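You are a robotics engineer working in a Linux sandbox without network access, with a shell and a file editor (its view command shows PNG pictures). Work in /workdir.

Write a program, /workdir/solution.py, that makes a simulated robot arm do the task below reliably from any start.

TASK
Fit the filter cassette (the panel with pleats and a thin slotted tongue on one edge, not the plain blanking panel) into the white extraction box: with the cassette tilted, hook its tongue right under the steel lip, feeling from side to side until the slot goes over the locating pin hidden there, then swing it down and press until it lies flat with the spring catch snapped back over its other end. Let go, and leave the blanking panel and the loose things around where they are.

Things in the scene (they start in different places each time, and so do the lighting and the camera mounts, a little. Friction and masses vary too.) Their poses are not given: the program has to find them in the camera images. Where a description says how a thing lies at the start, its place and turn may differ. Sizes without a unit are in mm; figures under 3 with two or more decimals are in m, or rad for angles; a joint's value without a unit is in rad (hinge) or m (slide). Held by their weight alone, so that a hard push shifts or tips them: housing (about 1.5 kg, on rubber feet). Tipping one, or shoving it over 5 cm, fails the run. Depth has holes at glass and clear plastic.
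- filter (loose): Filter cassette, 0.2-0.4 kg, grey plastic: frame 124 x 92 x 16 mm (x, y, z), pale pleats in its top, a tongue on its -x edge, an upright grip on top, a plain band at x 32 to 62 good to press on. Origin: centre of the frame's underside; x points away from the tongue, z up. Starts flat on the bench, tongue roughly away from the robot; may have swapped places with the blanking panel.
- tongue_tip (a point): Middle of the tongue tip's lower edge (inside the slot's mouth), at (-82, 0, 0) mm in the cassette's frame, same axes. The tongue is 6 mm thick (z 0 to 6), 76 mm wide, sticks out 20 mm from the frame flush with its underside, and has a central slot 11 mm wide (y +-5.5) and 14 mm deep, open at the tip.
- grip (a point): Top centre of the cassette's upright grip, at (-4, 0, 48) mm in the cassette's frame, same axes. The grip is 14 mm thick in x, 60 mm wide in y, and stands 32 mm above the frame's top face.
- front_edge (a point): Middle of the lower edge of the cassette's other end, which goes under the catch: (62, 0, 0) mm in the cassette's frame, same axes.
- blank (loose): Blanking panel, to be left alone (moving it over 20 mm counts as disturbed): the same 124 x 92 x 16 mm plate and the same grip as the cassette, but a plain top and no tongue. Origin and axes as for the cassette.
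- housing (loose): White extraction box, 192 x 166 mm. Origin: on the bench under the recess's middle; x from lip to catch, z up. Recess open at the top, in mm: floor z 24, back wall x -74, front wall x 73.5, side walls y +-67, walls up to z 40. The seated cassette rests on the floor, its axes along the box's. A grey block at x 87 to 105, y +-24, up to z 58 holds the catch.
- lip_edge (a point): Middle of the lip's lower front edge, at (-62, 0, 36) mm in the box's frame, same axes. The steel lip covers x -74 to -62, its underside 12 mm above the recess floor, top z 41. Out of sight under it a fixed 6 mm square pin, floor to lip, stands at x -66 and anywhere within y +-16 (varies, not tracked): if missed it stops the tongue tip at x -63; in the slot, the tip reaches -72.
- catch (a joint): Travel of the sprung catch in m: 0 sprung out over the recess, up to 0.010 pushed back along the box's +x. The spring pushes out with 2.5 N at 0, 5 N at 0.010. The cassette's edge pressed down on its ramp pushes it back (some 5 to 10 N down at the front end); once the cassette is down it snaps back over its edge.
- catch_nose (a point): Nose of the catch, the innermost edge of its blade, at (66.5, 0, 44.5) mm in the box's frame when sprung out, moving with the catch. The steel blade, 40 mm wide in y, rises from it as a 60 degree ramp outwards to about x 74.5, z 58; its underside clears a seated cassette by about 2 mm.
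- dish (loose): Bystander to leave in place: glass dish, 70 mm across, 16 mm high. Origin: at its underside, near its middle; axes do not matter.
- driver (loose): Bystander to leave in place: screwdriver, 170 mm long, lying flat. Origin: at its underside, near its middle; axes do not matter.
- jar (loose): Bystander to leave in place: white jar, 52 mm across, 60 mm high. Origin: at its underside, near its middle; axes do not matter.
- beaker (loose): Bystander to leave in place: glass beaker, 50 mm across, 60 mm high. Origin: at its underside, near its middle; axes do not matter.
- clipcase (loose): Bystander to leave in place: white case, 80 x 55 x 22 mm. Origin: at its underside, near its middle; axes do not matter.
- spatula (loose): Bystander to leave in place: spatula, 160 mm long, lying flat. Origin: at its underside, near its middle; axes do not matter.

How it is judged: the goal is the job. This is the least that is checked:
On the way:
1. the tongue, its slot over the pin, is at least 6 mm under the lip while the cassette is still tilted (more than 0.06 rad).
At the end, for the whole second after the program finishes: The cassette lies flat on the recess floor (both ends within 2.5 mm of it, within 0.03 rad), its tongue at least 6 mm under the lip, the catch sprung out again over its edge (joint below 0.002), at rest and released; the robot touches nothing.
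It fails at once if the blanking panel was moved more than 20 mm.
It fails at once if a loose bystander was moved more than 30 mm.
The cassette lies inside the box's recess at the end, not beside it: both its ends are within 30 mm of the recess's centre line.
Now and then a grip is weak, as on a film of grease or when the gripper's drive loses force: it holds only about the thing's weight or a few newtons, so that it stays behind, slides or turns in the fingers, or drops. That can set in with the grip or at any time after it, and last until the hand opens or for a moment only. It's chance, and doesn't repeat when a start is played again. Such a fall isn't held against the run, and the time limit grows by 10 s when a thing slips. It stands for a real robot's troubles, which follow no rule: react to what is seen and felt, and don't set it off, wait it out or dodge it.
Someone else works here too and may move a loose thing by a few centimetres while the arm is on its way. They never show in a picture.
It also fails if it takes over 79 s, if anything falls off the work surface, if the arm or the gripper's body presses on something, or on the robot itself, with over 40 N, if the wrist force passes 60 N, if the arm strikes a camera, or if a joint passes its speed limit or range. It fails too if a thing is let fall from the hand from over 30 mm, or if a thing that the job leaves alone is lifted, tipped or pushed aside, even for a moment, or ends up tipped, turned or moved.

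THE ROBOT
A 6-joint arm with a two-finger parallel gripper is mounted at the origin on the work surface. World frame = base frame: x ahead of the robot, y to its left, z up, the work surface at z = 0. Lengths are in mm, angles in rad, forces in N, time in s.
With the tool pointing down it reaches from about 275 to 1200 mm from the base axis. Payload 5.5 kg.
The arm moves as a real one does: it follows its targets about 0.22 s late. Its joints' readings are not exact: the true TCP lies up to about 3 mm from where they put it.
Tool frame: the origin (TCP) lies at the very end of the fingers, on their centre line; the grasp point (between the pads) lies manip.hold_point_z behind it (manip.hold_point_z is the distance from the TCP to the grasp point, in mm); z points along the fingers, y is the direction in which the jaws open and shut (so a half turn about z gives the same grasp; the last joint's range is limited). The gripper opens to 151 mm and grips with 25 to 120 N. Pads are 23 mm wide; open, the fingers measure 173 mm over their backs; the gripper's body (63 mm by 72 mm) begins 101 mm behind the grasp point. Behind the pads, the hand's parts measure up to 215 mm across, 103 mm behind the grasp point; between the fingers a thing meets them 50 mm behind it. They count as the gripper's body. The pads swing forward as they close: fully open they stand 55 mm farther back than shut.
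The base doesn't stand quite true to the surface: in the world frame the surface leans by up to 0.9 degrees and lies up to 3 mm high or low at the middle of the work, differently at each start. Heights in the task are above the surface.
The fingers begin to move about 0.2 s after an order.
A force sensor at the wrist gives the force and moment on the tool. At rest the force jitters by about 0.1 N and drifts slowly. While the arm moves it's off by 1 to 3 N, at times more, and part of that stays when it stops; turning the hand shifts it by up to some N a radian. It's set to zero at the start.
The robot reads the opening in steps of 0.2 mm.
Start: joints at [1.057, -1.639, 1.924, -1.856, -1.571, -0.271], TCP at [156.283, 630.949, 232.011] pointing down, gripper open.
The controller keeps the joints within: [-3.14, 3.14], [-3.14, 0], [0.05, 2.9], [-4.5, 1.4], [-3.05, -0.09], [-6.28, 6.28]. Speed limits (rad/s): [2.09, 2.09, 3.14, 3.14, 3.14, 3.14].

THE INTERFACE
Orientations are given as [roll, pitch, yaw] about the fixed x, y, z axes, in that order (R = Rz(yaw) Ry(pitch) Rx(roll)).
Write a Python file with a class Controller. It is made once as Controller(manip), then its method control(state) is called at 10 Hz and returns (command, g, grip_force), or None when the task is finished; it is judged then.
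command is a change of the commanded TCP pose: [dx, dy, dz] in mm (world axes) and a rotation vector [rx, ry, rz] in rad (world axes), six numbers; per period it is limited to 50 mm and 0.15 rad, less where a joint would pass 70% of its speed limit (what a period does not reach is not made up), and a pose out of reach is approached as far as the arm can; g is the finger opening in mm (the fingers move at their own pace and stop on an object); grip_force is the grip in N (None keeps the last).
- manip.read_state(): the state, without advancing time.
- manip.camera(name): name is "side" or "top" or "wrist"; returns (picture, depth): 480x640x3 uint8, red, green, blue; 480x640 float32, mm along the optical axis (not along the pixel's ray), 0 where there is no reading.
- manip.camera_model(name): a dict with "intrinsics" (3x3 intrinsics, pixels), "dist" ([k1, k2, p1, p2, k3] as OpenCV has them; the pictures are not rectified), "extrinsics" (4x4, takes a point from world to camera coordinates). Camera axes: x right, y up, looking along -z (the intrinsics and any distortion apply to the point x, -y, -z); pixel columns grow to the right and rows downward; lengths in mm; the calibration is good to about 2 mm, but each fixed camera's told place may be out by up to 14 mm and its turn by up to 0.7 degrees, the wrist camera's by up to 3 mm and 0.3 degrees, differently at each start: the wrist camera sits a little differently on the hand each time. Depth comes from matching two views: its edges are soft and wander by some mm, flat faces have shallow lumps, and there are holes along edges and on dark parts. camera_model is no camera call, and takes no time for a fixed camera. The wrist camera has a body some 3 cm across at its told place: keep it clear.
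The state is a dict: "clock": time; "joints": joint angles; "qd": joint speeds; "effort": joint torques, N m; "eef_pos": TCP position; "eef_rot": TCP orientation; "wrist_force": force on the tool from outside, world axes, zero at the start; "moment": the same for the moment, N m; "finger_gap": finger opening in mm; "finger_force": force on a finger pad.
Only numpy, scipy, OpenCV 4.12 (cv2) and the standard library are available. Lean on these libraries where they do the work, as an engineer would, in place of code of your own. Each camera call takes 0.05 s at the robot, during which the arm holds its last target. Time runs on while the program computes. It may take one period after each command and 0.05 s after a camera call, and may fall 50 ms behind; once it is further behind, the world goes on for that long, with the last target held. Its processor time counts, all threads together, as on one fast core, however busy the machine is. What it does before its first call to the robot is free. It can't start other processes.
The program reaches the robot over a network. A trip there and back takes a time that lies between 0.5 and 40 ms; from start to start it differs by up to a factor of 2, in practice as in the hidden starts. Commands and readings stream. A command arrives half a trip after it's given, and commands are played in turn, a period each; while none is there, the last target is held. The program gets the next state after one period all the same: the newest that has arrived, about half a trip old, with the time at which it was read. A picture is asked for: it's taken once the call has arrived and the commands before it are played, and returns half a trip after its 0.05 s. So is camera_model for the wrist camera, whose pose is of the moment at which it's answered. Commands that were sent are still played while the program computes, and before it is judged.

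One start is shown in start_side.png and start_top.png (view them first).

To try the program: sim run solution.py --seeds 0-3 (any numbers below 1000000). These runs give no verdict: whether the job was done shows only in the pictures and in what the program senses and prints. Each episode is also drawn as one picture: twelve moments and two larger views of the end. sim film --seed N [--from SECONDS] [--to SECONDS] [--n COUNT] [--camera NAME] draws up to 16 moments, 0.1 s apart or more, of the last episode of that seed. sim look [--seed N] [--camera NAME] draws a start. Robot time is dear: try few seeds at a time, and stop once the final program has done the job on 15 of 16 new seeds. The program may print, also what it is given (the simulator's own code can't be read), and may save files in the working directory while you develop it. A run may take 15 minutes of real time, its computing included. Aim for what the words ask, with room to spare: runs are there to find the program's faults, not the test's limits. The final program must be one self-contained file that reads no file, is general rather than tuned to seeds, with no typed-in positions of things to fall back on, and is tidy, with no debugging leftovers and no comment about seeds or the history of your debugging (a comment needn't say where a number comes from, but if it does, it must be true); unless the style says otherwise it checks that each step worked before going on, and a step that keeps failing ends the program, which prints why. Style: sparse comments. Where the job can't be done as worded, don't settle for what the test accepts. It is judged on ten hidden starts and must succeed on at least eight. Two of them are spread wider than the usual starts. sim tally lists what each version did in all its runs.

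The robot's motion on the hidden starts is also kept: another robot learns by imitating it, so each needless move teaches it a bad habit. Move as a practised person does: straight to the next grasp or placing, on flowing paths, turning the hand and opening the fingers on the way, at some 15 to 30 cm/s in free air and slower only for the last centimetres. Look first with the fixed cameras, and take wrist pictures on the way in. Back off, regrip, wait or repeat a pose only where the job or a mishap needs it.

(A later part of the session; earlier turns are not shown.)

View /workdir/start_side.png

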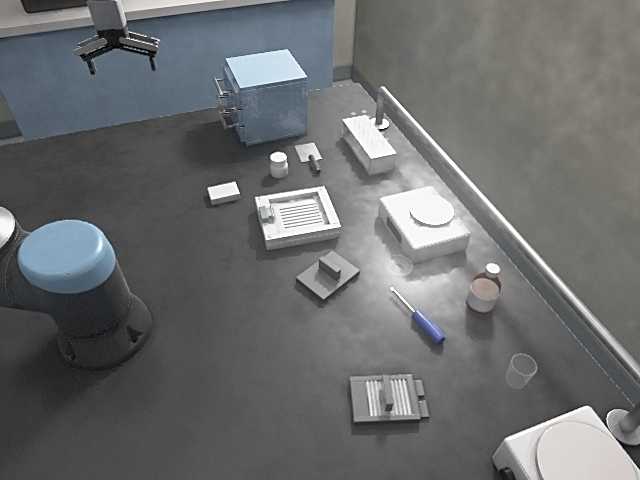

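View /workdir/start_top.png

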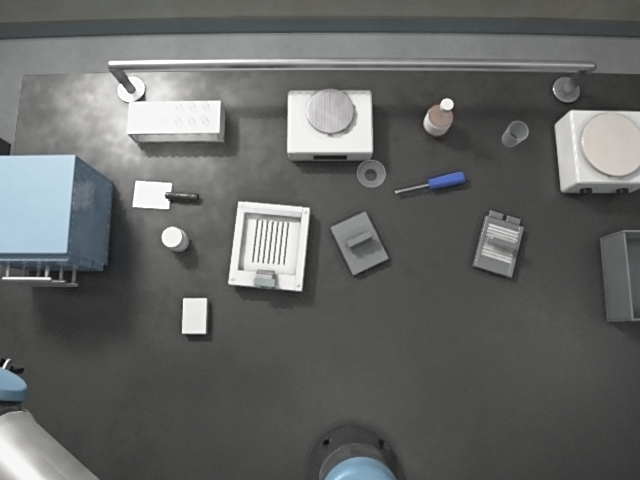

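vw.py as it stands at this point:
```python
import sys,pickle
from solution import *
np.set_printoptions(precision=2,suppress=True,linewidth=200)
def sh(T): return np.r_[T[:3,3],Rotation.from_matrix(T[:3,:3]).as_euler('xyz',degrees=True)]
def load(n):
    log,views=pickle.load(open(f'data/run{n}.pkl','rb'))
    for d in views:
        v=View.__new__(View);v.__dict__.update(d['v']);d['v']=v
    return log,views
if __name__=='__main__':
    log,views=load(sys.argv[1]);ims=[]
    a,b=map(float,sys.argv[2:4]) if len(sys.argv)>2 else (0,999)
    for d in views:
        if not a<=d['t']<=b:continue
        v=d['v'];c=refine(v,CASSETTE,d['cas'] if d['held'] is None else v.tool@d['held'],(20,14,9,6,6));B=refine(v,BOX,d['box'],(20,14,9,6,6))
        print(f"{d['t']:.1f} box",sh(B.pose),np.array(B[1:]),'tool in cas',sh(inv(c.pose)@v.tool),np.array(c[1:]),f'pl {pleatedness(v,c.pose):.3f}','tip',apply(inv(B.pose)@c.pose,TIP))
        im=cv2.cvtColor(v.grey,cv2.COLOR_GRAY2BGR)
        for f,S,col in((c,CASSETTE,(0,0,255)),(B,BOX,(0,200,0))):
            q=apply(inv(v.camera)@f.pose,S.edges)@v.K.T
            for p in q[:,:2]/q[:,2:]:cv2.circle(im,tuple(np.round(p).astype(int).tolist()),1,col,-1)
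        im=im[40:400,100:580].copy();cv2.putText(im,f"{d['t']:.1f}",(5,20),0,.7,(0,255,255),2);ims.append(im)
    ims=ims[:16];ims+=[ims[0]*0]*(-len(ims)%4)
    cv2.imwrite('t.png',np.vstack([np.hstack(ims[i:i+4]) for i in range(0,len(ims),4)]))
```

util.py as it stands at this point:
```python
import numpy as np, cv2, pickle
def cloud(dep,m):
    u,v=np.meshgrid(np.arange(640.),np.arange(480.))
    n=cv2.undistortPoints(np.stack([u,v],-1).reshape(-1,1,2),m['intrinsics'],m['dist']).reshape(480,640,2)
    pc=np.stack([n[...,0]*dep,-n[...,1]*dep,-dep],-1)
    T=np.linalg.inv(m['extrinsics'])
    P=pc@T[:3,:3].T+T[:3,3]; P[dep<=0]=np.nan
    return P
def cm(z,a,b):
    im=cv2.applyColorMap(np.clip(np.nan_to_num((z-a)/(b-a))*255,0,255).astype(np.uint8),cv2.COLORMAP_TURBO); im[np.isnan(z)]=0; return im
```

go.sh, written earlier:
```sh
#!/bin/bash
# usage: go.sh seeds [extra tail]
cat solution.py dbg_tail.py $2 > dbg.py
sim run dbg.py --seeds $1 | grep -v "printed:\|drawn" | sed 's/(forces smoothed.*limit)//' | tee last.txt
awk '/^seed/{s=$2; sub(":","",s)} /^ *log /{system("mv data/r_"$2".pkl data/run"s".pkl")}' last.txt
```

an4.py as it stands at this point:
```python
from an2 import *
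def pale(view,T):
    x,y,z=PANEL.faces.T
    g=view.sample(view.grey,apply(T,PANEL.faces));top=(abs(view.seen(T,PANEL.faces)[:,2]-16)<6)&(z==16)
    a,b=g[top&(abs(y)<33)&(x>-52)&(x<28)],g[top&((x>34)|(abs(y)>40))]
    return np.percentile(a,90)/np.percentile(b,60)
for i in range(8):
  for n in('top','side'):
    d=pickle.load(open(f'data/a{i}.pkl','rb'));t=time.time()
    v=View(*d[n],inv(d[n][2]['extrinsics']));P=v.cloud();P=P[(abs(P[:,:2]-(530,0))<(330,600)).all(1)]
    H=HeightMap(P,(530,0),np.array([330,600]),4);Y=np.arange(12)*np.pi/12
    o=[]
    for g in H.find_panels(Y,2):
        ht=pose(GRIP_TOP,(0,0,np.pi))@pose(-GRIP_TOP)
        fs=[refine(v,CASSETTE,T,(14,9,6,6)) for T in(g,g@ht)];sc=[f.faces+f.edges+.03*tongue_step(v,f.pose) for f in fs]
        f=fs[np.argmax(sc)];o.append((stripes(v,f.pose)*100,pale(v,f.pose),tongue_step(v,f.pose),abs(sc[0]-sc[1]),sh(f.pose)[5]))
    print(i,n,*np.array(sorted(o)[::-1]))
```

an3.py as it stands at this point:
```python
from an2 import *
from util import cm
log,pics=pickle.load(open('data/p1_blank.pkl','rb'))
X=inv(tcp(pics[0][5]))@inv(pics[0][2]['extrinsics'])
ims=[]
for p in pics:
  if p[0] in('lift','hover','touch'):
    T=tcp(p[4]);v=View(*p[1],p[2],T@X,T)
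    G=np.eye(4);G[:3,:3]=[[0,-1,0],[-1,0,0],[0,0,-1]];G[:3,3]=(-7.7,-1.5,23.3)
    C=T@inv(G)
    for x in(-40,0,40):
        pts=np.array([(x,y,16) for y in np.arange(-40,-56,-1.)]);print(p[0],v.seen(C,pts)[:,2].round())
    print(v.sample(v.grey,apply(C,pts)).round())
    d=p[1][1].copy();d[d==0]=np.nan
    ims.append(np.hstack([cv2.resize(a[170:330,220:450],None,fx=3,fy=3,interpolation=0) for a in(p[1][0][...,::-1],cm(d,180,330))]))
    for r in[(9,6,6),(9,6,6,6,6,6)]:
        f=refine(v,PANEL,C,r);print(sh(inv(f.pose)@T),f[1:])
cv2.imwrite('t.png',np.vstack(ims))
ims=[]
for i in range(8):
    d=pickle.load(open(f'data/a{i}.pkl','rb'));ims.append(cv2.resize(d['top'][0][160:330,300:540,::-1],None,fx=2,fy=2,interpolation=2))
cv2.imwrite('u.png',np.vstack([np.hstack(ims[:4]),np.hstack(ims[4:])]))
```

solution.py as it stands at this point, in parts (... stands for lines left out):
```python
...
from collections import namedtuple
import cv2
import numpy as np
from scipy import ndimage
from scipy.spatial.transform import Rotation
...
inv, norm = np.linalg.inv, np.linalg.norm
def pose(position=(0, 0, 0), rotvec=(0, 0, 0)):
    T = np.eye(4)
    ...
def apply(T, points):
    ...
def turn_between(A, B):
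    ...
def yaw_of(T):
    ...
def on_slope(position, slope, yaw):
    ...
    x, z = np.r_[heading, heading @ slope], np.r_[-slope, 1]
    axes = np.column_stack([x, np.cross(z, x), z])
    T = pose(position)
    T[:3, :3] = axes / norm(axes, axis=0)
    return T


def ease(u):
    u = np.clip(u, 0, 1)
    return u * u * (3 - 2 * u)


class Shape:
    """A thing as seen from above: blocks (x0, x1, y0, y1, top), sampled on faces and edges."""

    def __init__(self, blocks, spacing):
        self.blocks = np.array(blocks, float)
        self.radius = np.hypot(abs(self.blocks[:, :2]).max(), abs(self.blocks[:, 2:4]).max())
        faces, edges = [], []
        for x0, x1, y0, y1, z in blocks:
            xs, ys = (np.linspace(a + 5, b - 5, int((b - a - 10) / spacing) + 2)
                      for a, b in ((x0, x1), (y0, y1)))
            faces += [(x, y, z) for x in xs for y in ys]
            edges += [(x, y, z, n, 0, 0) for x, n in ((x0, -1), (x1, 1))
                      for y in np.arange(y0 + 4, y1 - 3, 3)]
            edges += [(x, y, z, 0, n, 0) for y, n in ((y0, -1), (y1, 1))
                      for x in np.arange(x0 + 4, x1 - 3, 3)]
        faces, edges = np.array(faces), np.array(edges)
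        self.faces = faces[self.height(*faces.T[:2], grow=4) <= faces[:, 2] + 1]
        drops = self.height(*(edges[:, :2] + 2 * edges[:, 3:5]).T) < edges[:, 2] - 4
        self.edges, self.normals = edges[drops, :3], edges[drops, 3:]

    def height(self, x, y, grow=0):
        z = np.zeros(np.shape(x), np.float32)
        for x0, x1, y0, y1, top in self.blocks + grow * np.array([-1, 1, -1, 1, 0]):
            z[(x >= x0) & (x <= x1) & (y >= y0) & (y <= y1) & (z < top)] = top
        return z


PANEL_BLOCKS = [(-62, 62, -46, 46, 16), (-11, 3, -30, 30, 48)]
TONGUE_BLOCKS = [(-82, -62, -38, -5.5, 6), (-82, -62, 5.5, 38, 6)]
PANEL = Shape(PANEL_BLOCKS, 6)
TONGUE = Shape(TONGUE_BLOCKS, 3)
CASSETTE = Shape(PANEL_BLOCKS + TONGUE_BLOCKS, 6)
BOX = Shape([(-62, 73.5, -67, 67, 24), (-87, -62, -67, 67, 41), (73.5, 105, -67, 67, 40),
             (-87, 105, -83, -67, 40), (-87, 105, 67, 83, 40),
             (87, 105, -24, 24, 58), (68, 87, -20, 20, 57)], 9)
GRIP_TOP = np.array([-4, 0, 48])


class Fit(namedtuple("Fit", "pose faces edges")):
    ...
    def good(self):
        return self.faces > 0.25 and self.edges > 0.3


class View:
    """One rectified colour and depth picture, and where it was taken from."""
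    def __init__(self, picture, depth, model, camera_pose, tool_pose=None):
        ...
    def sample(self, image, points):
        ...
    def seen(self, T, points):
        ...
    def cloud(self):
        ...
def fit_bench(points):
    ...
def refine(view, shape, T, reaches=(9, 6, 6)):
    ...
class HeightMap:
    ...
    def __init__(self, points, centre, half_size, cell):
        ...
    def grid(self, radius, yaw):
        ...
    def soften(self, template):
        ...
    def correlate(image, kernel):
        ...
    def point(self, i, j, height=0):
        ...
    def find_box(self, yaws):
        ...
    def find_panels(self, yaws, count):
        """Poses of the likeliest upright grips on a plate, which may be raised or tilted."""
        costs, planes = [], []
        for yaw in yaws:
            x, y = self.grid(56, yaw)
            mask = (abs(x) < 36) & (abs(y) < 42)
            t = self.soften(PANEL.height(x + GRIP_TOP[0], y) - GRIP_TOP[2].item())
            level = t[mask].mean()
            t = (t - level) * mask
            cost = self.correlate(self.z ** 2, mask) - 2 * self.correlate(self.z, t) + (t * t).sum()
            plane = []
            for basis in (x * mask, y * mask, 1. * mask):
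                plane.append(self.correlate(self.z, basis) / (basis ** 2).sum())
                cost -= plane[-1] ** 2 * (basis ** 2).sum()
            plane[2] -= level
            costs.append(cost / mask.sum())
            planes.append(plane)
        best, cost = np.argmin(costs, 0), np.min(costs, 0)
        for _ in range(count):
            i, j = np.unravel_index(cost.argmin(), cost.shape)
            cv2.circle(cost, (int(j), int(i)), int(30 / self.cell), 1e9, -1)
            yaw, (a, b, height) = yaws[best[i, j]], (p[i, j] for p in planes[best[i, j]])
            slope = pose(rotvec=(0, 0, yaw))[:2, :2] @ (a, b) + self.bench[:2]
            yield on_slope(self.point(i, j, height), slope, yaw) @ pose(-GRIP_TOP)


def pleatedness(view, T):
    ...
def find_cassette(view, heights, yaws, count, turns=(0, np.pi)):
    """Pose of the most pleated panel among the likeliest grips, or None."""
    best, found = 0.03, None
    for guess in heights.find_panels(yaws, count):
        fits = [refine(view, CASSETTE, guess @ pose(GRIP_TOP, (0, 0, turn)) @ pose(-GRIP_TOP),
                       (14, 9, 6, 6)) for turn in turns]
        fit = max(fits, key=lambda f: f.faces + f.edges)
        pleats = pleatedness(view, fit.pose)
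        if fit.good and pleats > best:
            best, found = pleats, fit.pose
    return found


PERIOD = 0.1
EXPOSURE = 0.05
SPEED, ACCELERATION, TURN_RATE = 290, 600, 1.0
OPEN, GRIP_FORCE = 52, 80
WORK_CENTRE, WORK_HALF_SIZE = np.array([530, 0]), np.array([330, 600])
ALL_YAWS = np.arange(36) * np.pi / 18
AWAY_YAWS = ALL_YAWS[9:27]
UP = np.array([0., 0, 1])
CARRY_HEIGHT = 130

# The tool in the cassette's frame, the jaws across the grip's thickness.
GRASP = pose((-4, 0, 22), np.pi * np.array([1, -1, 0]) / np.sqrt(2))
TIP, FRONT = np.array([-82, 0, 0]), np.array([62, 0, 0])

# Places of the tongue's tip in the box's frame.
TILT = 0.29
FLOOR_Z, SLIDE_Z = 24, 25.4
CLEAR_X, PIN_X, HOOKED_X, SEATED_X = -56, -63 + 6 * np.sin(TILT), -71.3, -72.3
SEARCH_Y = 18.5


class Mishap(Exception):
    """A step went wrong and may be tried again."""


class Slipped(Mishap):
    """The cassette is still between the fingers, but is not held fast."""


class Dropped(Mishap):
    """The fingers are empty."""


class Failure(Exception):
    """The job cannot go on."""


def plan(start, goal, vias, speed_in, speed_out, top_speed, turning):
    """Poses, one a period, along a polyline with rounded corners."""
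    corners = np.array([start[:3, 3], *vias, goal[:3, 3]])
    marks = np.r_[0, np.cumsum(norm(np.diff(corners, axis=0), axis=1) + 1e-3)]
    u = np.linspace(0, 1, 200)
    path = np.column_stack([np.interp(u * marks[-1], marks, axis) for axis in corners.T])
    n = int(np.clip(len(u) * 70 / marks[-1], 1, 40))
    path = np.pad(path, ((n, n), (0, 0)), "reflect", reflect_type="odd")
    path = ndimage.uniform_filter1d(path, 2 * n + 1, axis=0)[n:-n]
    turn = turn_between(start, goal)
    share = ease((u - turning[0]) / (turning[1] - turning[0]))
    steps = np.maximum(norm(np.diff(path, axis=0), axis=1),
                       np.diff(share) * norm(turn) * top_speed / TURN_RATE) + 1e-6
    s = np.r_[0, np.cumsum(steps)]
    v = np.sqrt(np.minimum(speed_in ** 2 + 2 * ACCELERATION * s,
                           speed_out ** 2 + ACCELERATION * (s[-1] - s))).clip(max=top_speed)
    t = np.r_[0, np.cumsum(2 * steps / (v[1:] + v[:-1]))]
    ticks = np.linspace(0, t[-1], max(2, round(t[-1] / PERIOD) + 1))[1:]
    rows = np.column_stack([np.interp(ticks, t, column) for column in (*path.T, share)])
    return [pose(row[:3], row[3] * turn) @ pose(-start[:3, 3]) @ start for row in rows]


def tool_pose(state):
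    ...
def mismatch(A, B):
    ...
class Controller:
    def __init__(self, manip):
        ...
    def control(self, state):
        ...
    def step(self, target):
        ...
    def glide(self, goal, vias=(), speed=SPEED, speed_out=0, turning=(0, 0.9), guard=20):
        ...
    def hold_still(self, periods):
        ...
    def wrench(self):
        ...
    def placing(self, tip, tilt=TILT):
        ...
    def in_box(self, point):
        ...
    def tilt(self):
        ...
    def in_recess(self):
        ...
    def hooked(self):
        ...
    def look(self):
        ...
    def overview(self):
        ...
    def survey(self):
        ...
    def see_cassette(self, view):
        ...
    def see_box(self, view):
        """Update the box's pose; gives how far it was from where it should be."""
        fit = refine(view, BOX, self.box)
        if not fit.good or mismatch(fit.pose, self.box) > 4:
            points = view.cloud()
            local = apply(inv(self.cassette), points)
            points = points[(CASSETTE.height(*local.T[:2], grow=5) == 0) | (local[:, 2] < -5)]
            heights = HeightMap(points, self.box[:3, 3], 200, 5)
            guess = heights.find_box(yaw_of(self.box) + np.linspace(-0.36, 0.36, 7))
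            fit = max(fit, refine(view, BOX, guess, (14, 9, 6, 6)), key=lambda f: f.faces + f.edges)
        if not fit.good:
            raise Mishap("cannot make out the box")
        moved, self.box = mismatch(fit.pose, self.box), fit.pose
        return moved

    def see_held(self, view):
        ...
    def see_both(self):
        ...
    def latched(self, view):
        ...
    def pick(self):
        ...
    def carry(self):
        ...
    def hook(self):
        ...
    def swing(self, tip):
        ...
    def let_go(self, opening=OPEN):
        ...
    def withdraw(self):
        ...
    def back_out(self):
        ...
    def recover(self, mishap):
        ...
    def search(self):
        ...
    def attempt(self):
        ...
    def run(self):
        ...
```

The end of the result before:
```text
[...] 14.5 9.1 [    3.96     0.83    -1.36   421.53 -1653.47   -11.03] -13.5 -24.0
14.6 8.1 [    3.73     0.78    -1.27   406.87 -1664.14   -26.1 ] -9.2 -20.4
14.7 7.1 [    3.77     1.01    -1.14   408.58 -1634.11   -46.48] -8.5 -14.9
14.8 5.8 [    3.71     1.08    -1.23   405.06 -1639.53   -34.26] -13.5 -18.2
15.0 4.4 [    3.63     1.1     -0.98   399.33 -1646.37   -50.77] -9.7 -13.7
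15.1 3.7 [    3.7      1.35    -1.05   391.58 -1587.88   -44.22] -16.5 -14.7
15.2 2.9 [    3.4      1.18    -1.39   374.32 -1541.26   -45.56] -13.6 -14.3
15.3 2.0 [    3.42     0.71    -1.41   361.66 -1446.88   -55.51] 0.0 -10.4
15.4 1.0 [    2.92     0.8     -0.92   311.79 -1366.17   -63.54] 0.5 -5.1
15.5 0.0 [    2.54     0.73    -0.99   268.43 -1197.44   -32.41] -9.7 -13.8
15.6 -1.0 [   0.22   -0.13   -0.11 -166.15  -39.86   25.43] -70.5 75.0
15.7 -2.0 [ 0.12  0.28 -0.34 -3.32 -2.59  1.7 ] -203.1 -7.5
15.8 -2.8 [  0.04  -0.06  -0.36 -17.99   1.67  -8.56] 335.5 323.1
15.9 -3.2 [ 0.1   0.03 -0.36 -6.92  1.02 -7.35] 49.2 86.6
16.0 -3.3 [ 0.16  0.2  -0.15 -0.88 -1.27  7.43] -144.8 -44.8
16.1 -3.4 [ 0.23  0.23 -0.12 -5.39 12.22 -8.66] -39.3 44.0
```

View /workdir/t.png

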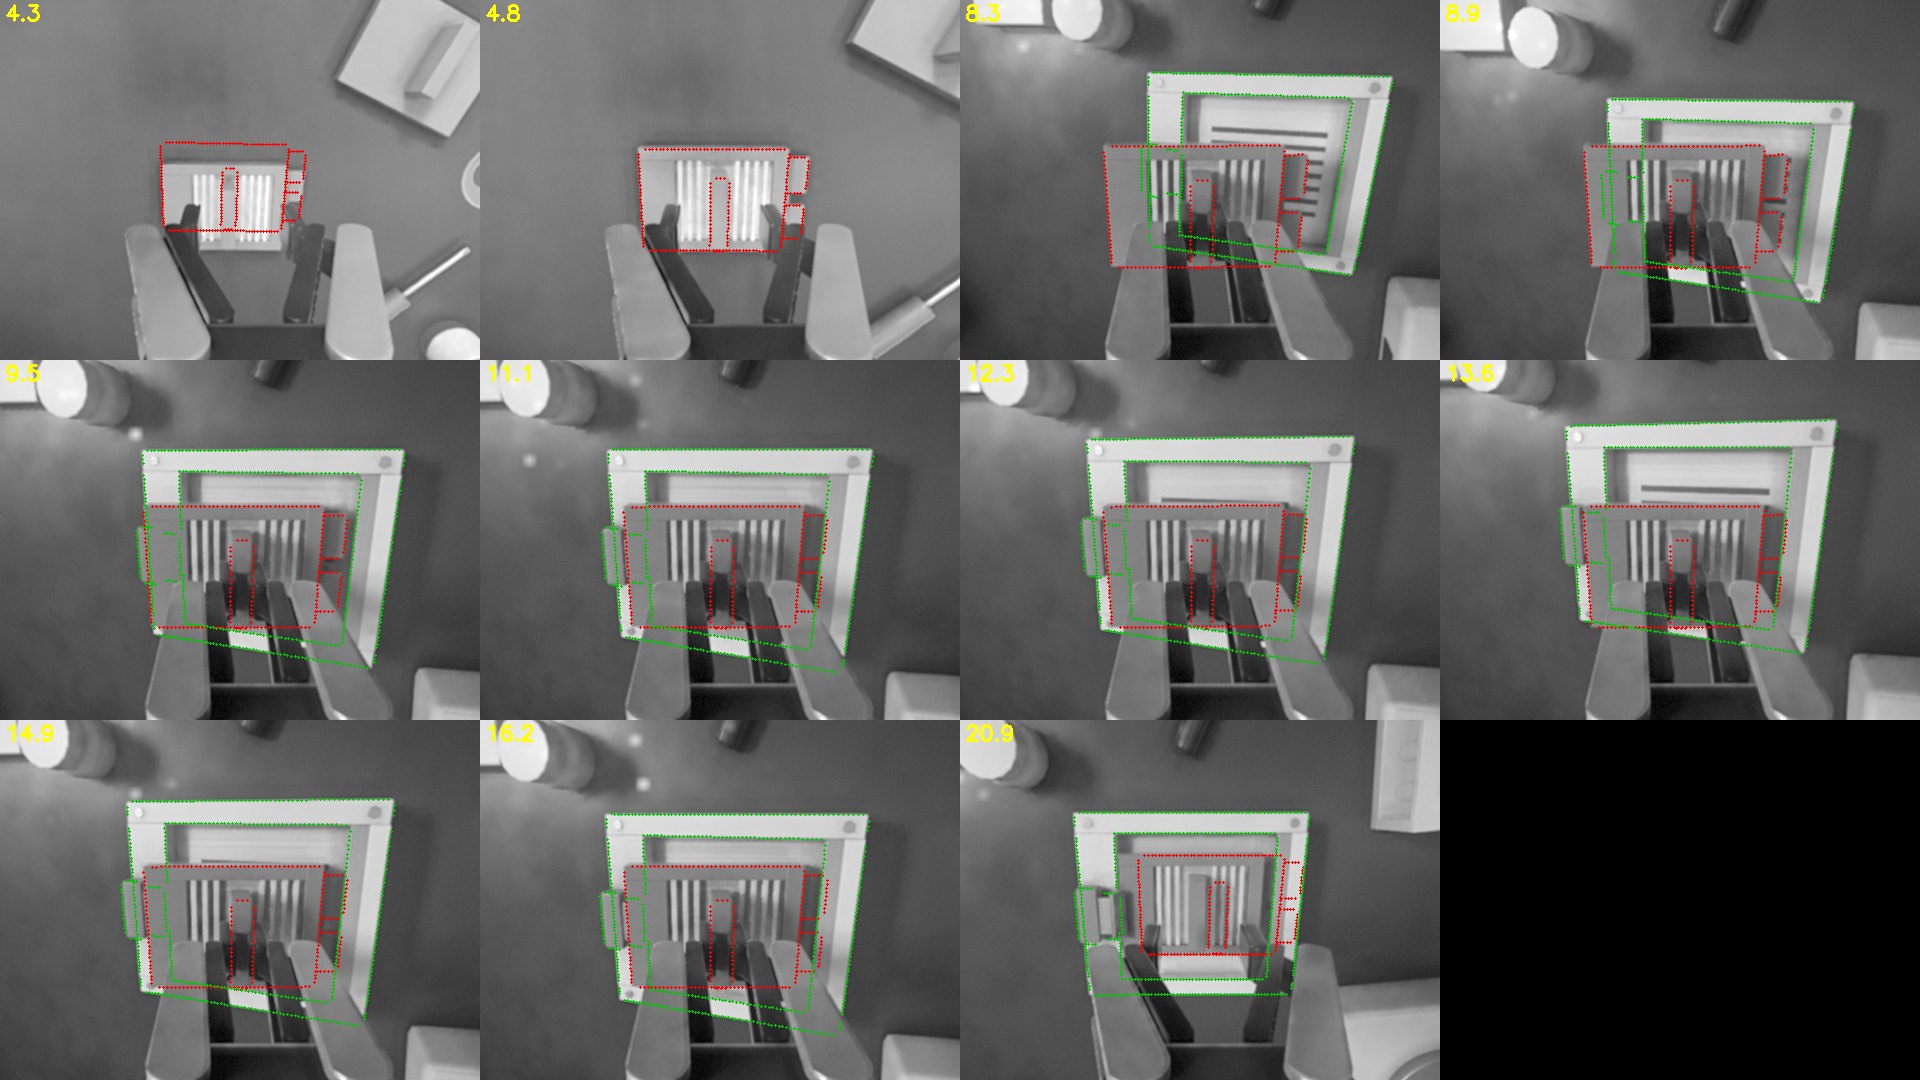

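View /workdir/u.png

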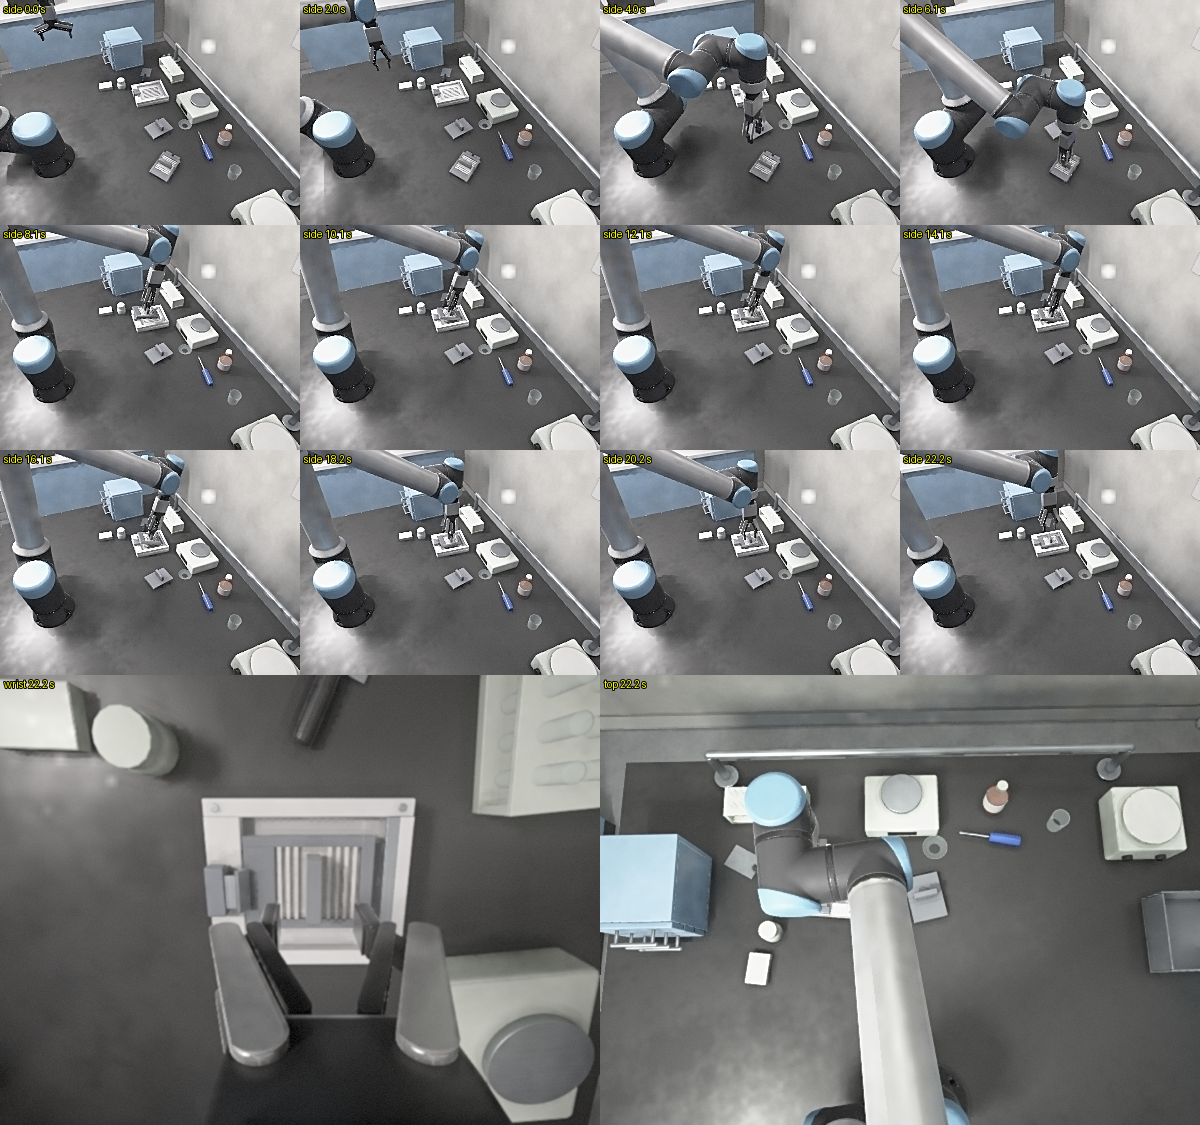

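```bash
cd /workdir; python3 - <<'E'
from vw import *
from util import cm
import time
log,views=load(1);ims=[]
for i in(1,4,10):
    d=views[i];v=d['v'];c=refine(v,CASSETTE,d['cas'] if d['held'] is None else v.tool@d['held']);print(c[1:])
    x,y=np.mgrid[-95:75:.5,-55:55:.5];z=v.seen(c.pose,np.stack([x,y,0*x+16],-1))[...,2]
    ims.append(cv2.resize(cm(z,10,22),None,fx=2,fy=2));print(np.round(np.nanmedian(z[::8,45:70],1),1));print(np.round(np.nanmedian(z[::8,24:28],1),1));print(np.round(np.nanmedian(z[100:150,::4],0),1))
cv2.imwrite('t.png',np.hstack(ims))
v=views[2]['v']
t=time.time();P=v.cloud();print(time.time()-t);H=HeightMap(P,views[2]['box'][:3,3],200,5);print(time.time()-t);H.find_box(np.arange(7.));print(time.time()-t);refine(v,BOX,views[2]['box']);print(time.time()-t)
E
```

View /workdir/t.png

```text
(np.float64(0.5233644859813084), np.float64(0.7361111111111112))
[ 0.5  0.5  0.5  0.6  2.7  6.7  6.5  6.4  7.5 16.1 16.6 16.3 11.9 14.8 11.9 14.4 12.1 14.9 12.  14.5 11.9 25.7 32.  32.4 30.5 11.7 11.9 14.9 12.2 14.  12.  13.9 15.6 15.7 16.2 16.5 16.1 16.5 16.5
 12.6  0.6  0.7  0.7]
[ 0.6  0.7  0.5  0.1  0.   1.7  1.4  1.   0.7 16.3 16.4 16.6 16.6 16.1 16.4 16.1 15.9 16.3 15.9 16.3 16.1 16.1 16.2 16.  16.2 16.1 16.2 16.7 16.9 16.4 16.1 16.5 16.4 16.2 15.7 16.  16.5 15.9 15.3
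 15.2  0.3  0.2  0.5]
[ 0.1  0.3  0.2  1.2  9.3 15.7 16.3 16.2 16.5 16.3 14.2 13.1 13.8 13.5 13.4 13.2 13.4 12.9 13.8 13.6 13.8 13.8 13.6 14.  13.9 14.  13.9 13.5 14.8 15.  15.3 15.  14.6 15.  15.2 15.4 15.7 15.  15.2
 15.1 14.8 15.2 15.  15.  15.1 16.2 17.2 17.4 17.3 17.3 15.5  7.8  2.1  1.6  1.8]
(np.float64(0.48598130841121495), np.float64(0.5324074074074074))
[ 12.3  11.2  10.3  -5.1  -3.2   6.5   6.4   6.2   9.   16.1  16.3  16.2  11.7  15.4  11.8  15.   11.5  14.4  11.4  15.   11.3  29.5  31.7  32.2  31.1  11.7  11.7  14.7  11.7  14.5  11.8  14.1  15.7
  16.1  16.4  16.1  16.1  16.2  16.4   9.7 -23.2 -88.7 -90.8]
[ 11.7  10.9   8.4  -7.5  -8.2  -9.4 -10.2 -10.5  -7.8  16.4  16.9  16.6  16.8  16.5  16.4  16.6  16.2  16.4  16.2  16.   16.6  16.3  16.3  16.8  16.3  15.6  15.9  16.6  16.4  15.8  16.3  16.1  16.5
  16.2  16.2  16.6  16.5  15.9  16.6 -16.6 -87.  -88.7 -90.6]
[-22.7 -22.9 -22.9 -18.9   6.9  16.   16.3  16.3  16.4  16.3  13.6  13.4  13.1  13.3  13.4  13.1  13.3  13.3  13.   13.1  13.1  13.4  13.3  13.3  13.1  13.1  13.8  13.8  13.5  14.   14.4  17.1  60.7
  73.6  77.3  80.8  83.5  87.1  90.3  93.1  96.2  98.7 100.9 103.4 106.7 109.1 112.5 114.5 116.5 117.8 119.6 122.2 123.4 125.6 125.8]
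(np.float64(0.5607476635514018), np.float64(0.5601851851851852))
[15.2 18.3 18.5 18.4 18.1 18.1 15.4  7.3  8.4 17.3 17.2 16.7 12.5 15.5 11.9 15.3 12.4 14.6 12.2 15.3 12.4 27.1 33.2 35.8 31.9 12.1 12.  15.2 11.8 14.4 12.7 14.7 14.9 16.3 16.5 15.8 16.3 16.1 15.9
 14.7 15.8 16.4 16.3]
[14.1 17.7 18.4 17.7 18.1 18.7  9.1  1.6  3.6 16.6 17.  17.5 16.5 16.6 16.9 16.5 17.1 15.7 16.9 16.4 16.5 16.8 16.8 16.8 16.8 16.2 16.4 16.8 16.2 16.  15.8 16.1 15.9 15.6 16.2 16.2 15.5 15.5 16.
 14.8 15.2 15.3 16. ]
[ 0.7  0.5  0.4  1.9 11.6 16.2 16.6 16.5 16.7 16.2 14.2 13.3 13.9 13.9 13.9 13.9 13.9 13.9 14.1 14.  14.3 13.9 14.  13.7 14.  13.7 14.  14.3 14.  14.2 13.9 13.9 14.3 14.1 13.7 13.7 14.3 14.4 14.4
 14.5 14.5 14.9 14.4 14.3 14.2 15.4 17.3 17.6 17.8 17.7 16.7  7.5  2.   1.8  1.8]
0.008327722549438477
0.014663457870483398
0.03624391555786133
0.04156684875488281
```

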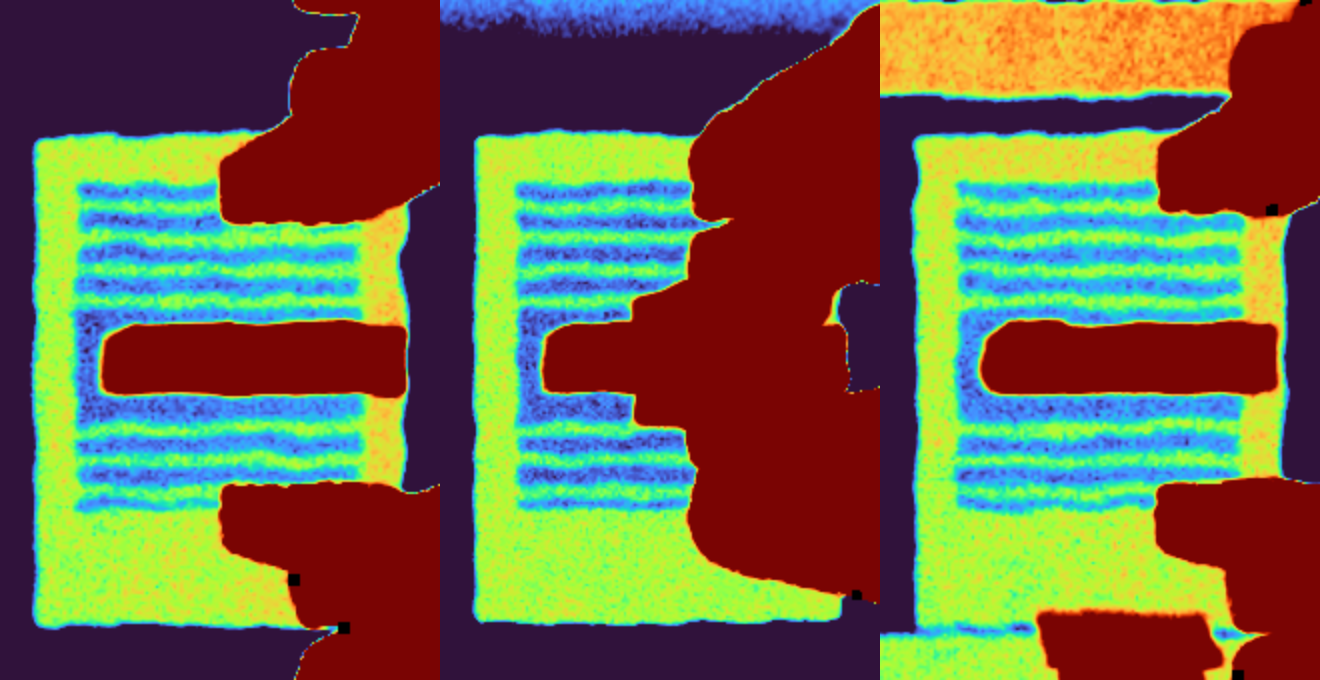

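```bash
cd /workdir; python3 - <<'E'
s=open('solution.py').read()
a=s.index("PANEL_BLOCKS = ");b=s.index("BOX = Shape")
s=s[:a]+'''CASSETTE = Shape([(-62, 62, -46, -36, 16), (-62, 62, 36, 46, 16), (-62, -50, -36, 36, 16),
                  (32, 62, -36, 36, 16), (-11, 3, -30, 30, 48),
                  (-82, -62, -38, -5.5, 6), (-82, -62, 5.5, 38, 6)], 4,
                 uneven=[(-50, 32, -36, 36, 13.5)])
'''+s[b:]
s=s.replace('''blocks, spacing):
        self.blocks = np.array(blocks, float)''','''blocks, spacing, uneven=()):
        self.blocks = np.array([*blocks, *uneven], float)''').replace("PANEL.height","CASSETTE.height")
s=s.replace("def plan(start, goal, vias, speed_in,","def plan(start, goal, vias, velocity,")
s=s.replace("    s = np.r_[0, np.cumsum(steps)]\n","    s = np.r_[0, np.cumsum(steps)]\n    speed_in = max(0, velocity @ (path[1] - path[0]) / steps[0])\n")
a=s.index("class Slipped");b=s.index("class Failure")
s=s[:a]+s[b:]
s=s.replace("SEARCH_Y = 18.5\n","SEARCH_Y = 18.5\nLEAN_FORCE, GRASP_STIFFNESS = 3.5, 2.2\n")
s=s[:s.index("class Controller")]+'''def excess(value, limit):
    return value - np.clip(value, -limit, limit)


class Controller:
    def __init__(self, manip):
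        self.manip = manip
        self.job = self.run()
        self.opening, self.velocity = OPEN, np.zeros(3)
        self.box = self.cassette = None
        self.held = None  # the cassette in the tool's frame while gripped
        self.held_seen, self.slips = False, 0

    def control(self, state):
        self.state = state
        try:
            return next(self.job, None)
        except Failure as why:
            print(f"Giving up: {why}")
            return None

    # Moving and feeling

    def step(self, target):
        shift = target[:3, 3] - self.target[:3, 3]
        command = np.r_[shift, turn_between(self.target, target)]
        self.target, self.velocity = target, shift / PERIOD
        yield command, self.opening, GRIP_FORCE
        if self.held is not None:
            if self.state["finger_gap"] < 3:
                self.held = None
                raise Mishap("the cassette left the fingers")
            self.cassette = tool_pose(self.state) @ self.held

    def glide(self, goal, vias=(), speed=SPEED, speed_out=0, turning=(0, 0.9), guard=20, look=False):
        """Move to the goal, stopping on contact. May give a wrist view from just before the end."""
        before, view = self.state["wrist_force"], None
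        targets = plan(self.target, goal, vias, self.velocity, speed_out, speed, turning)
        for target in targets:
            if look and target is targets[-1]:
                view = self.look()
            yield from self.step(target)
            force = self.state["wrist_force"]
            if min(norm(force), norm(force - before)) > guard:
                yield from self.step(pose(2 * force / norm(force)) @ tool_pose(self.state))
                raise Mishap("met something on the way")
        return view

    def wrench(self):
        """Force and moment at the wrist, in the box's axes."""
        return np.array([self.state["wrist_force"], 1000 * self.state["moment"]]) @ self.box[:3, :3]

    def bearing(self, wrench):
        """How far to the side of the slot the tongue's tip is being pushed on."""
        force, moment = wrench @ (inv(self.box) @ self.target @ inv(GRASP))[:3, :3]
        sideways = -force[0] * moment[0] / min(moment[1], -1)
        return ((TIP[0] - GRASP[0, 3]) * sideways - moment[2]) / max(force[0], 1)

    def placing(self, tip, tilt=TILT):
        """The tool pose that puts the tongue's tip at a place in the box's frame."""
        return self.box @ pose(tip, (0, -tilt, 0)) @ pose(-TIP) @ inv(self.held)

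    def in_box(self, point):
        return apply(inv(self.box) @ self.cassette, point)

    def in_recess(self):
        (x, y, z), front = self.in_box(TIP), self.in_box(FRONT)
        return -78 < x < -48 and abs(y) < 22 and z < FLOOR_Z + 7 and abs(front[1] - y) < 25

    def in_slot(self):
        return self.in_recess() and self.in_box(TIP)[0] < PIN_X - 5

    def firm(self):
        """Whether the grasp is still good enough to work with."""
        return (self.slips < 2 and mismatch(self.held, inv(GRASP)) < 14
                and self.state["finger_force"] > GRIP_FORCE / 2)

    # Looking

    def look(self):
        """A wrist view, placed where the hand was when the exposure began."""
        before = self.manip.read_state()
        picture, depth = self.manip.camera("wrist")
        after = self.manip.read_state()
        A, B = tool_pose(before), tool_pose(after)
        u = 1 - EXPOSURE / max(after["clock"] - before["clock"], EXPOSURE)
        tool = pose(rotvec=u * turn_between(A, B)) @ A
        tool[:3, 3] = (1 - u) * A[:3, 3] + u * B[:3, 3]
        return View(picture, depth, self.wrist_model, tool @ self.wrist_mount, tool)

    def overview(self):
        model = self.manip.camera_model("top")
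        view = View(*self.manip.camera("top"), model, inv(model["extrinsics"]))
        points = view.cloud()
        points = points[(abs(points[:, :2] - WORK_CENTRE) < WORK_HALF_SIZE).all(1)]
        return view, HeightMap(points, WORK_CENTRE, WORK_HALF_SIZE, 4)

    def survey(self):
        for _ in range(3):
            view, heights = self.overview()
            box = refine(view, BOX, heights.find_box(ALL_YAWS), (14, 9, 9))
            cassette = find_cassette(view, heights, AWAY_YAWS, 3, turns=(0,))
            if box.good and cassette is not None:
                self.box, self.cassette = upright(box.pose), upright(cassette)
                return
        raise Failure("cannot find the box and the cassette")

    def see_cassette(self, view):
        """Find the free cassette near where it should be, or else farther out."""
        points, centre = view.cloud(), self.cassette[:3, 3]
        for half_size, yaws, count in ((85, [yaw_of(self.cassette)], 1), (190, AWAY_YAWS, 4)):
            found = find_cassette(view, HeightMap(points, centre, half_size, 3), yaws, count)
            if found is not None:
                self.cassette = found
                return True
        return False

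    def see_box(self, view, ignore=0):
        """Update the box's pose; gives how far it was from where it should be."""
        fit = refine(view, BOX, self.box)
        if fit.edges < 0.45 or mismatch(fit.pose, self.box) > 4:
            points = view.cloud()
            local = apply(inv(self.cassette), points)
            points = points[(CASSETTE.height(*local.T[:2], grow=5) == 0) | (local[:, 2] < -5)]
            heights = HeightMap(points, self.box[:3, 3], 200, 5)
            guess = heights.find_box(yaw_of(self.box) + np.linspace(-0.36, 0.36, 7))
            fit = max(fit, refine(view, BOX, guess, (14, 9, 6, 6)), key=Fit.score)
        if not fit.good:
            raise Mishap("cannot make out the box")
        moved = mismatch(fit.pose, self.box)
        if moved > ignore:
            self.box = fit.pose
        return moved

    def see_held(self, view):
        """Measure the cassette in the hand; tells whether it has slipped since the last look."""
        fit = refine(view, CASSETTE, view.tool @ self.held)
        if fit.edges < 0.45 or mismatch(fit.pose, view.tool @ self.held) > 6:
            guesses = [view.tool @ pose((0, 0, down), (0, roll, 0)) @ inv(GRASP)
                       for down in (0, 14) for roll in (-0.35, 0, 0.35)]
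            fit = max(fit, *(refine(view, CASSETTE, T, (16, 12, 9, 6)) for T in guesses), key=Fit.score)
        if not fit.good:
            self.slips += 1
            raise Mishap("cannot make out the cassette in the hand")
        held, self.cassette = inv(view.tool) @ fit.pose, fit.pose
        slipped = self.held_seen and mismatch(held, self.held) > 3.5
        if slipped or not self.held_seen:
            self.held, self.held_seen = held, True
        self.slips += slipped
        return slipped

    def see_both(self, view, ignore=0):
        """Tells whether the held cassette and the box are both where they were thought to be."""
        slipped = self.see_held(view)
        return self.see_box(view, ignore) < 6 and not slipped

    def latched(self, view):
        """Whether the cassette is seen flat and hooked, with the catch's nose out over it."""
        self.see_box(view)
        fit = refine(view, CASSETTE, self.cassette)
        if not fit.good:
            return False
        self.cassette = fit.pose
        x, y = np.mgrid[60:80:0.5, -14:15:4]
        seen = view.seen(self.box, np.stack([x, y, np.full(x.shape, 45)], -1))
        nose = x[np.argmax(np.median(np.nan_to_num(seen[..., 2]), axis=1) > 44.5), 0]
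        flat = max(self.in_box(TIP)[2], self.in_box(FRONT)[2]) < FLOOR_Z + 2
        return flat and self.in_slot() and 62 < nose < 68.5

    # The job

    def approach(self):
        """Come down over the cassette, checking its place twice on the way in."""
        above = (self.cassette @ GRASP)[:3, 3] + 145 * UP
        vias = [above] if norm((above - self.target[:3, 3])[:2]) > 150 else []
        for height, tolerance in ((85, 45), (36, 8))[0 if vias else 1:]:
            for _ in range(3):
                expected = self.cassette
                view = yield from self.glide(expected @ pose(height * UP) @ GRASP, vias,
                                             speed_out=70, look=True)
                vias = []
                if not self.see_cassette(view):
                    raise Mishap("the cassette is not where it was")
                if mismatch(expected, self.cassette) < tolerance:
                    break

    def grip(self):
        yield from self.glide(self.cassette @ GRASP, speed=90, guard=12)
        self.opening = 0
        for _ in range(12):
            yield from self.step(self.target)
            if self.state["finger_gap"] < 13:
                break
        if not 3 < self.state["finger_gap"] < 18:
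            raise Mishap("the fingers missed the grip")
        self.held, self.held_seen, self.slips = inv(GRASP), False, 0

    def let_go(self):
        self.held, self.opening = None, OPEN
        for _ in range(10):
            yield from self.step(self.target)
            if self.state["finger_gap"] > 17:
                return
        raise Failure("the fingers do not open")

    def carry(self):
        """Bring the cassette, tilted, down into the recess with its tongue short of the lip."""
        start, goal = self.target[:3, 3], self.placing(HOVER)
        way = (goal[:3, 3] - start)[:2]
        level = np.clip(start[2] + 70, CARRY_HEIGHT, CARRY_HEIGHT + 30)
        vias = []
        if not self.held_seen or norm(way) > 70:
            x, y, z = self.in_box(TIP)
            if -80 < x < -50 and abs(y) < 67 and z < 36:
                start = start + self.box[:3, :3] @ (-48 - x, 0, 3)
                vias.append(start)
            goal[:3, 3] = np.r_[goal[:2, 3] - way * min(0.5, 40 / (norm(way) + 1)), level]
            view = yield from self.glide(goal, [*vias, np.r_[start[:2], level]], speed_out=170,
                                         turning=(0.15, 1), look=True)
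            self.see_both(view)
            vias = [np.r_[self.placing(HOVER)[:2, 3], level - 8]]
        for _ in range(3):
            view = yield from self.glide(self.placing(HOVER), vias, 170, speed_out=45, look=True)
            vias = []
            if self.see_both(view):
                break
        view = yield from self.glide(self.placing((CLEAR_X, 0, SLIDE_Z + 1)), speed=55, guard=6,
                                     look=True)
        if not self.see_both(view):
            raise Mishap("the cassette or the box shifted on the way down")

    def regrip(self):
        """Rest the cassette on the recess's floor and the catch, and take a fresh hold."""
        x, y, _ = self.in_box(TIP)
        rest = min(np.interp(x, *REST_TILTS), np.arcsin((inv(self.box) @ self.cassette)[2, 0]))
        yield from self.glide(self.placing((x, y, FLOOR_Z), rest), speed=40, guard=30)
        yield from self.let_go()
        view = yield from self.glide(self.cassette @ pose(36 * UP) @ GRASP, speed=100, look=True)
        fit = refine(view, CASSETTE, self.cassette, (12, 9, 6, 6))
        if fit.edges < 0.45:
            raise Mishap("the cassette moved when let go")
        self.cassette = fit.pose
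        yield from self.grip()

    def hook(self):
        """Lean the tongue on the pin, slide it along until the slot takes the pin, push it home."""
        x, y, _ = self.in_box(TIP)
        tip = np.array([max(x, HOOKED_X) if self.in_slot() else PIN_X + 4,
                        np.clip(y, -SEARCH_Y, SEARCH_Y), SLIDE_Z])
        yield from self.glide(self.placing(tip), speed=30, guard=15)
        for _ in range(5):
            if mismatch(tool_pose(self.state), self.target) < 3:
                break
            yield from self.step(self.target)
        free, pin_places = [self.wrench()], []
        direction = reversals = 0
        for tick in range(1, 150):
            x, y, _ = self.in_box(TIP)
            wrench = self.wrench() - np.mean(free[-5:], axis=0)
            push, side, lift = wrench[0]
            if x > PIN_X + 0.7 and push < 1 and not pin_places:
                free.append(self.wrench())
            tip[2] += 0.05 * excess(lift, 1.5)
            if x + max(push, 0) / GRASP_STIFFNESS < PIN_X - 2.5:
                if x < HOOKED_X + 2.5:
                    return tip
                tip[0] = max(HOOKED_X, tip[0] - np.clip(0.3 * (5 - push), -0.5, 1.5))
                tip[1] += 0.1 * excess(side, 0.7)
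            elif push < 1:
                tip[0] -= 1.1 if direction else 0.55
            else:
                tip[0] -= 0.05 * (LEAN_FORCE - push)
                if push > 2:
                    pin_places.append(y + self.bearing(wrench))
                if len(pin_places) >= 3:
                    ahead = np.median(pin_places) - y
                    if not direction:
                        direction = 1 if ahead > 0 else -1
                    elif direction * tip[1] >= SEARCH_Y or (direction * ahead < -5 and not reversals):
                        direction, reversals = -direction, reversals + 1
                tip[1] = np.clip(tip[1] + 0.9 * direction, -SEARCH_Y, SEARCH_Y)
            if reversals > 2 or norm(wrench[0]) > 15:
                break
            yield from self.step(self.placing(tip))
            if tick >= 36 and tick % 12 == 0 and not self.see_both(self.look(), ignore=1.5):
                raise Mishap("the cassette or the box shifted while feeling for the pin")
        self.slips += 1
        raise Mishap("the slot did not find the pin")

    def swing(self, tip):
        """Turn the cassette down about its tongue, past the catch, and press it on the floor."""
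        zero = self.wrench()[0]
        settle = np.array([SEATED_X, tip[1], FLOOR_Z]) - tip
        for u in ease(np.linspace(0, 1, 18)[1:]):
            force = self.wrench()[0] - zero
            if norm(force) > 28:
                yield from self.step(pose(2 * UP) @ tool_pose(self.state))
                raise Mishap("the cassette jams on its way down")
            tip[1] += 0.05 * excess(force[1], 1.5)
            yield from self.step(self.placing(tip + u * settle, TILT * (1 - u)))
        for depth in np.arange(0.2, 4, 0.2):
            if self.wrench()[0, 2] - zero[2] > 7:
                break
            yield from self.step(self.placing(tip + settle - depth * UP, -0.003 * depth))

    def withdraw(self):
        yield from self.let_go()
        view = yield from self.glide(self.target @ pose(-80 * UP), speed=200, look=True)
        if not (self.latched(view) or self.latched(self.look())):
            raise Mishap("the cassette is not latched")

    def search(self):
        """Find the cassette again, from above its last place or else from higher up."""
        self.opening = OPEN
        last = upright(self.cassette)
        for offset in ((0, 10, 115), (0, 70, 210), None):
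            if offset is None:
                found = find_cassette(*self.overview(), AWAY_YAWS, 4)
                if found is None:
                    break
                last, offset = pose((*found[:2, 3], 0), (0, 0, yaw_of(last))), (0, 10, 115)
            x, y, z = self.target[:3, 3]
            vias = [(x, y, 110)] if z < 100 else []
            if self.see_cassette((yield from self.glide(last @ pose(offset) @ GRASP, vias, look=True))):
                return
        raise Failure("cannot find the cassette lying grip up")

    def attempt(self, first):
        if self.held is None:
            if not first:
                yield from self.search()
            yield from self.approach()
            yield from self.grip()
        if not self.in_recess():
            yield from self.carry()
        elif self.held_seen:
            self.see_both(self.look())
        if self.held_seen and not self.firm():
            yield from self.regrip()
        if not self.held_seen:
            self.see_both((yield from self.glide(pose(2 * UP) @ self.target, speed=6, guard=40,
                                                 look=True)))
        tip = yield from self.hook()
        yield from self.swing(tip)
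        yield from self.withdraw()

    def run(self):
        self.target = tool_pose(self.state)
        self.wrist_model = self.manip.camera_model("wrist")
        self.wrist_mount = inv(self.target) @ inv(self.wrist_model["extrinsics"])
        self.survey()
        for number in range(ATTEMPTS):
            try:
                yield from self.attempt(first=number == 0)
                print("The cassette is fitted and latched.")
                return
            except Mishap as why:
                print(f"At {self.state['clock']:.1f} s: {why}")
        raise Failure(f"no success in {ATTEMPTS} attempts, for the reasons above")
'''
s=s.replace("def ease(u):",'''def upright(T):
    return pose((*T[:2, 3], 0), (0, 0, yaw_of(T)))


def ease(u):''')
s=s.replace('''self.edges > 0.3
''','''self.edges > 0.3

    def score(self):
        return self.faces + self.edges
''').replace("key=lambda f: f.faces + f.edges","key=Fit.score")
s=s.replace("CARRY_HEIGHT = 130\n","CARRY_HEIGHT = 130\nATTEMPTS = 7\n").replace("SEARCH_Y = 18.5\n","SEARCH_Y = 18.5\nHOVER = (-52, 0, 49)\nREST_TILTS = (-72, -65.5, -50), (0.18, 0.24, 0.265)  # by the tip's x, lying on the catch\n\n")
open('solution.py','w').write(s)
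E
cat > an5.py <<'E'
from vw import *
for i in range(8):
    d=pickle.load(open(f'data/a{i}.pkl','rb'));n='top'
    v=View(*d[n],inv(d[n][2]['extrinsics']));P=v.cloud();P=P[(abs(P[:,:2]-(530,0))<(330,600)).all(1)]
    H=HeightMap(P,(530,0),np.array([330,600]),4)
    print(i,sh(find_cassette(v,H,AWAY_YAWS,3,(0,))),*[np.r_[f[1:],100*pleatedness(v,f.pose)] for f in (refine(v,CASSETTE,g,(14,9,6,6)) for g in H.find_panels(AWAY_YAWS,3))])
log,pics=pickle.load(open('data/p1_blank.pkl','rb'))
for p in pics:
  if p[0] in('cas','cas2'):
    v=View(*p[1],p[2],inv(p[2]['extrinsics']),tool_pose(p[5]));H=HeightMap(v.cloud(),(530,0),85,3)
    for g in H.find_panels([3.3],1):f=refine(v,CASSETTE,g,(14,9,6,6));print('blank',sh(f.pose),f[1:],pleatedness(v,f.pose))
E
python3 an5.py && ./go.sh 2-5
```

```text
0 [ 610.51 -137.56    7.42   -0.89    0.68 -165.74] [0.87 0.61 1.8 ] [ 0.96  0.85 10.75] [0.7  0.01 0.91]
1 [ 464.68 -211.65   -9.57   -1.82   -0.23 -143.35] [0.93 0.78 6.32] [0.9  0.73 0.68] [0.63 0.02 1.04]
2 [ 491.29 -292.97    4.01    1.11    0.44 -171.3 ] [0.82 0.67 0.96] [0.93 0.73 7.98] [0.71 0.   0.91]
3 [ 498.02    8.45   -0.83    0.94    1.95 -148.43] [ 0.95  0.81 13.33] [0.89 0.66 0.53] [0.65 0.   3.4 ]
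4 [ 480.5  -338.47   -6.48    0.92   -0.53  145.16] [0.91 0.67 1.1 ] [0.88 0.81 7.5 ] [0.71 0.01 0.69]
5 [ 395.81 -341.42  -11.87   -0.15   -1.11  137.66] [0.9  0.68 1.28] [0.93 0.82 8.38] [0.68 0.01 1.17]
6 [ 491.48 -128.1     8.      0.71   -0.38 -176.64] [0.97 0.84 9.48] [0.92 0.67 0.77] [0.7  0.   0.62]
7 [ 531.71 -153.42   -4.7    -0.26    0.17  164.4 ] [ 0.92  0.81 10.16] [0.88 0.66 2.18] [0.67 0.01 3.68]
blank [ 532.11  -11.15   -0.6    -0.23   -0.93 -168.67] (np.float64(0.5876010781671159), np.float64(0.6310679611650486)) 0.010177868483967364
blank [ 532.37  -11.24   -1.01   -0.51   -1.06 -168.6 ] (np.float64(0.6415094339622641), np.float64(0.6504854368932039)) 0.013193519681794713
seed 2: ran (17.83 s, 0.63 s of it while the program computed)
  peaks : {'wrist_N': 19.02, 'joint_speed': 0.4}; upsets: ['filter was moved 19 mm at 4.3 s']
    The cassette is fitted and latched.
    log 526039 end tip [-72.08   9.48  24.1 ] front [71.92  9.17 24.2 ] t 16.5167
seed 3: ran (15.37 s, 0.55 s of it while the program computed)
  peaks : {'wrist_N': 22.8, 'joint_speed': 0.37}; upsets: ['filter was moved 25 mm at 2.7 s']
    The cassette is fitted and latched.
    log 498754 end tip [-72.33   4.67  24.09] front [71.67  5.01 24.18] t 14.05
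seed 4: ran (17.88 s, 0.57 s of it while the program computed)
  peaks : {'wrist_N': 15.78, 'joint_speed': 0.42}
    The cassette is fitted and latched.
    log 563630 end tip [-71.61   4.69  24.24] front [72.38  6.05 24.23] t 16.5583
seed 5: ran (18.61 s, 0.58 s of it while the program computed)
  peaks : {'wrist_N': 21.35, 'joint_speed': 0.49}
    The cassette is fitted and latched.
    log 532397 end tip [-71.67   7.31  24.04] front [72.33  7.25 23.94] t 17.275
4 run
```

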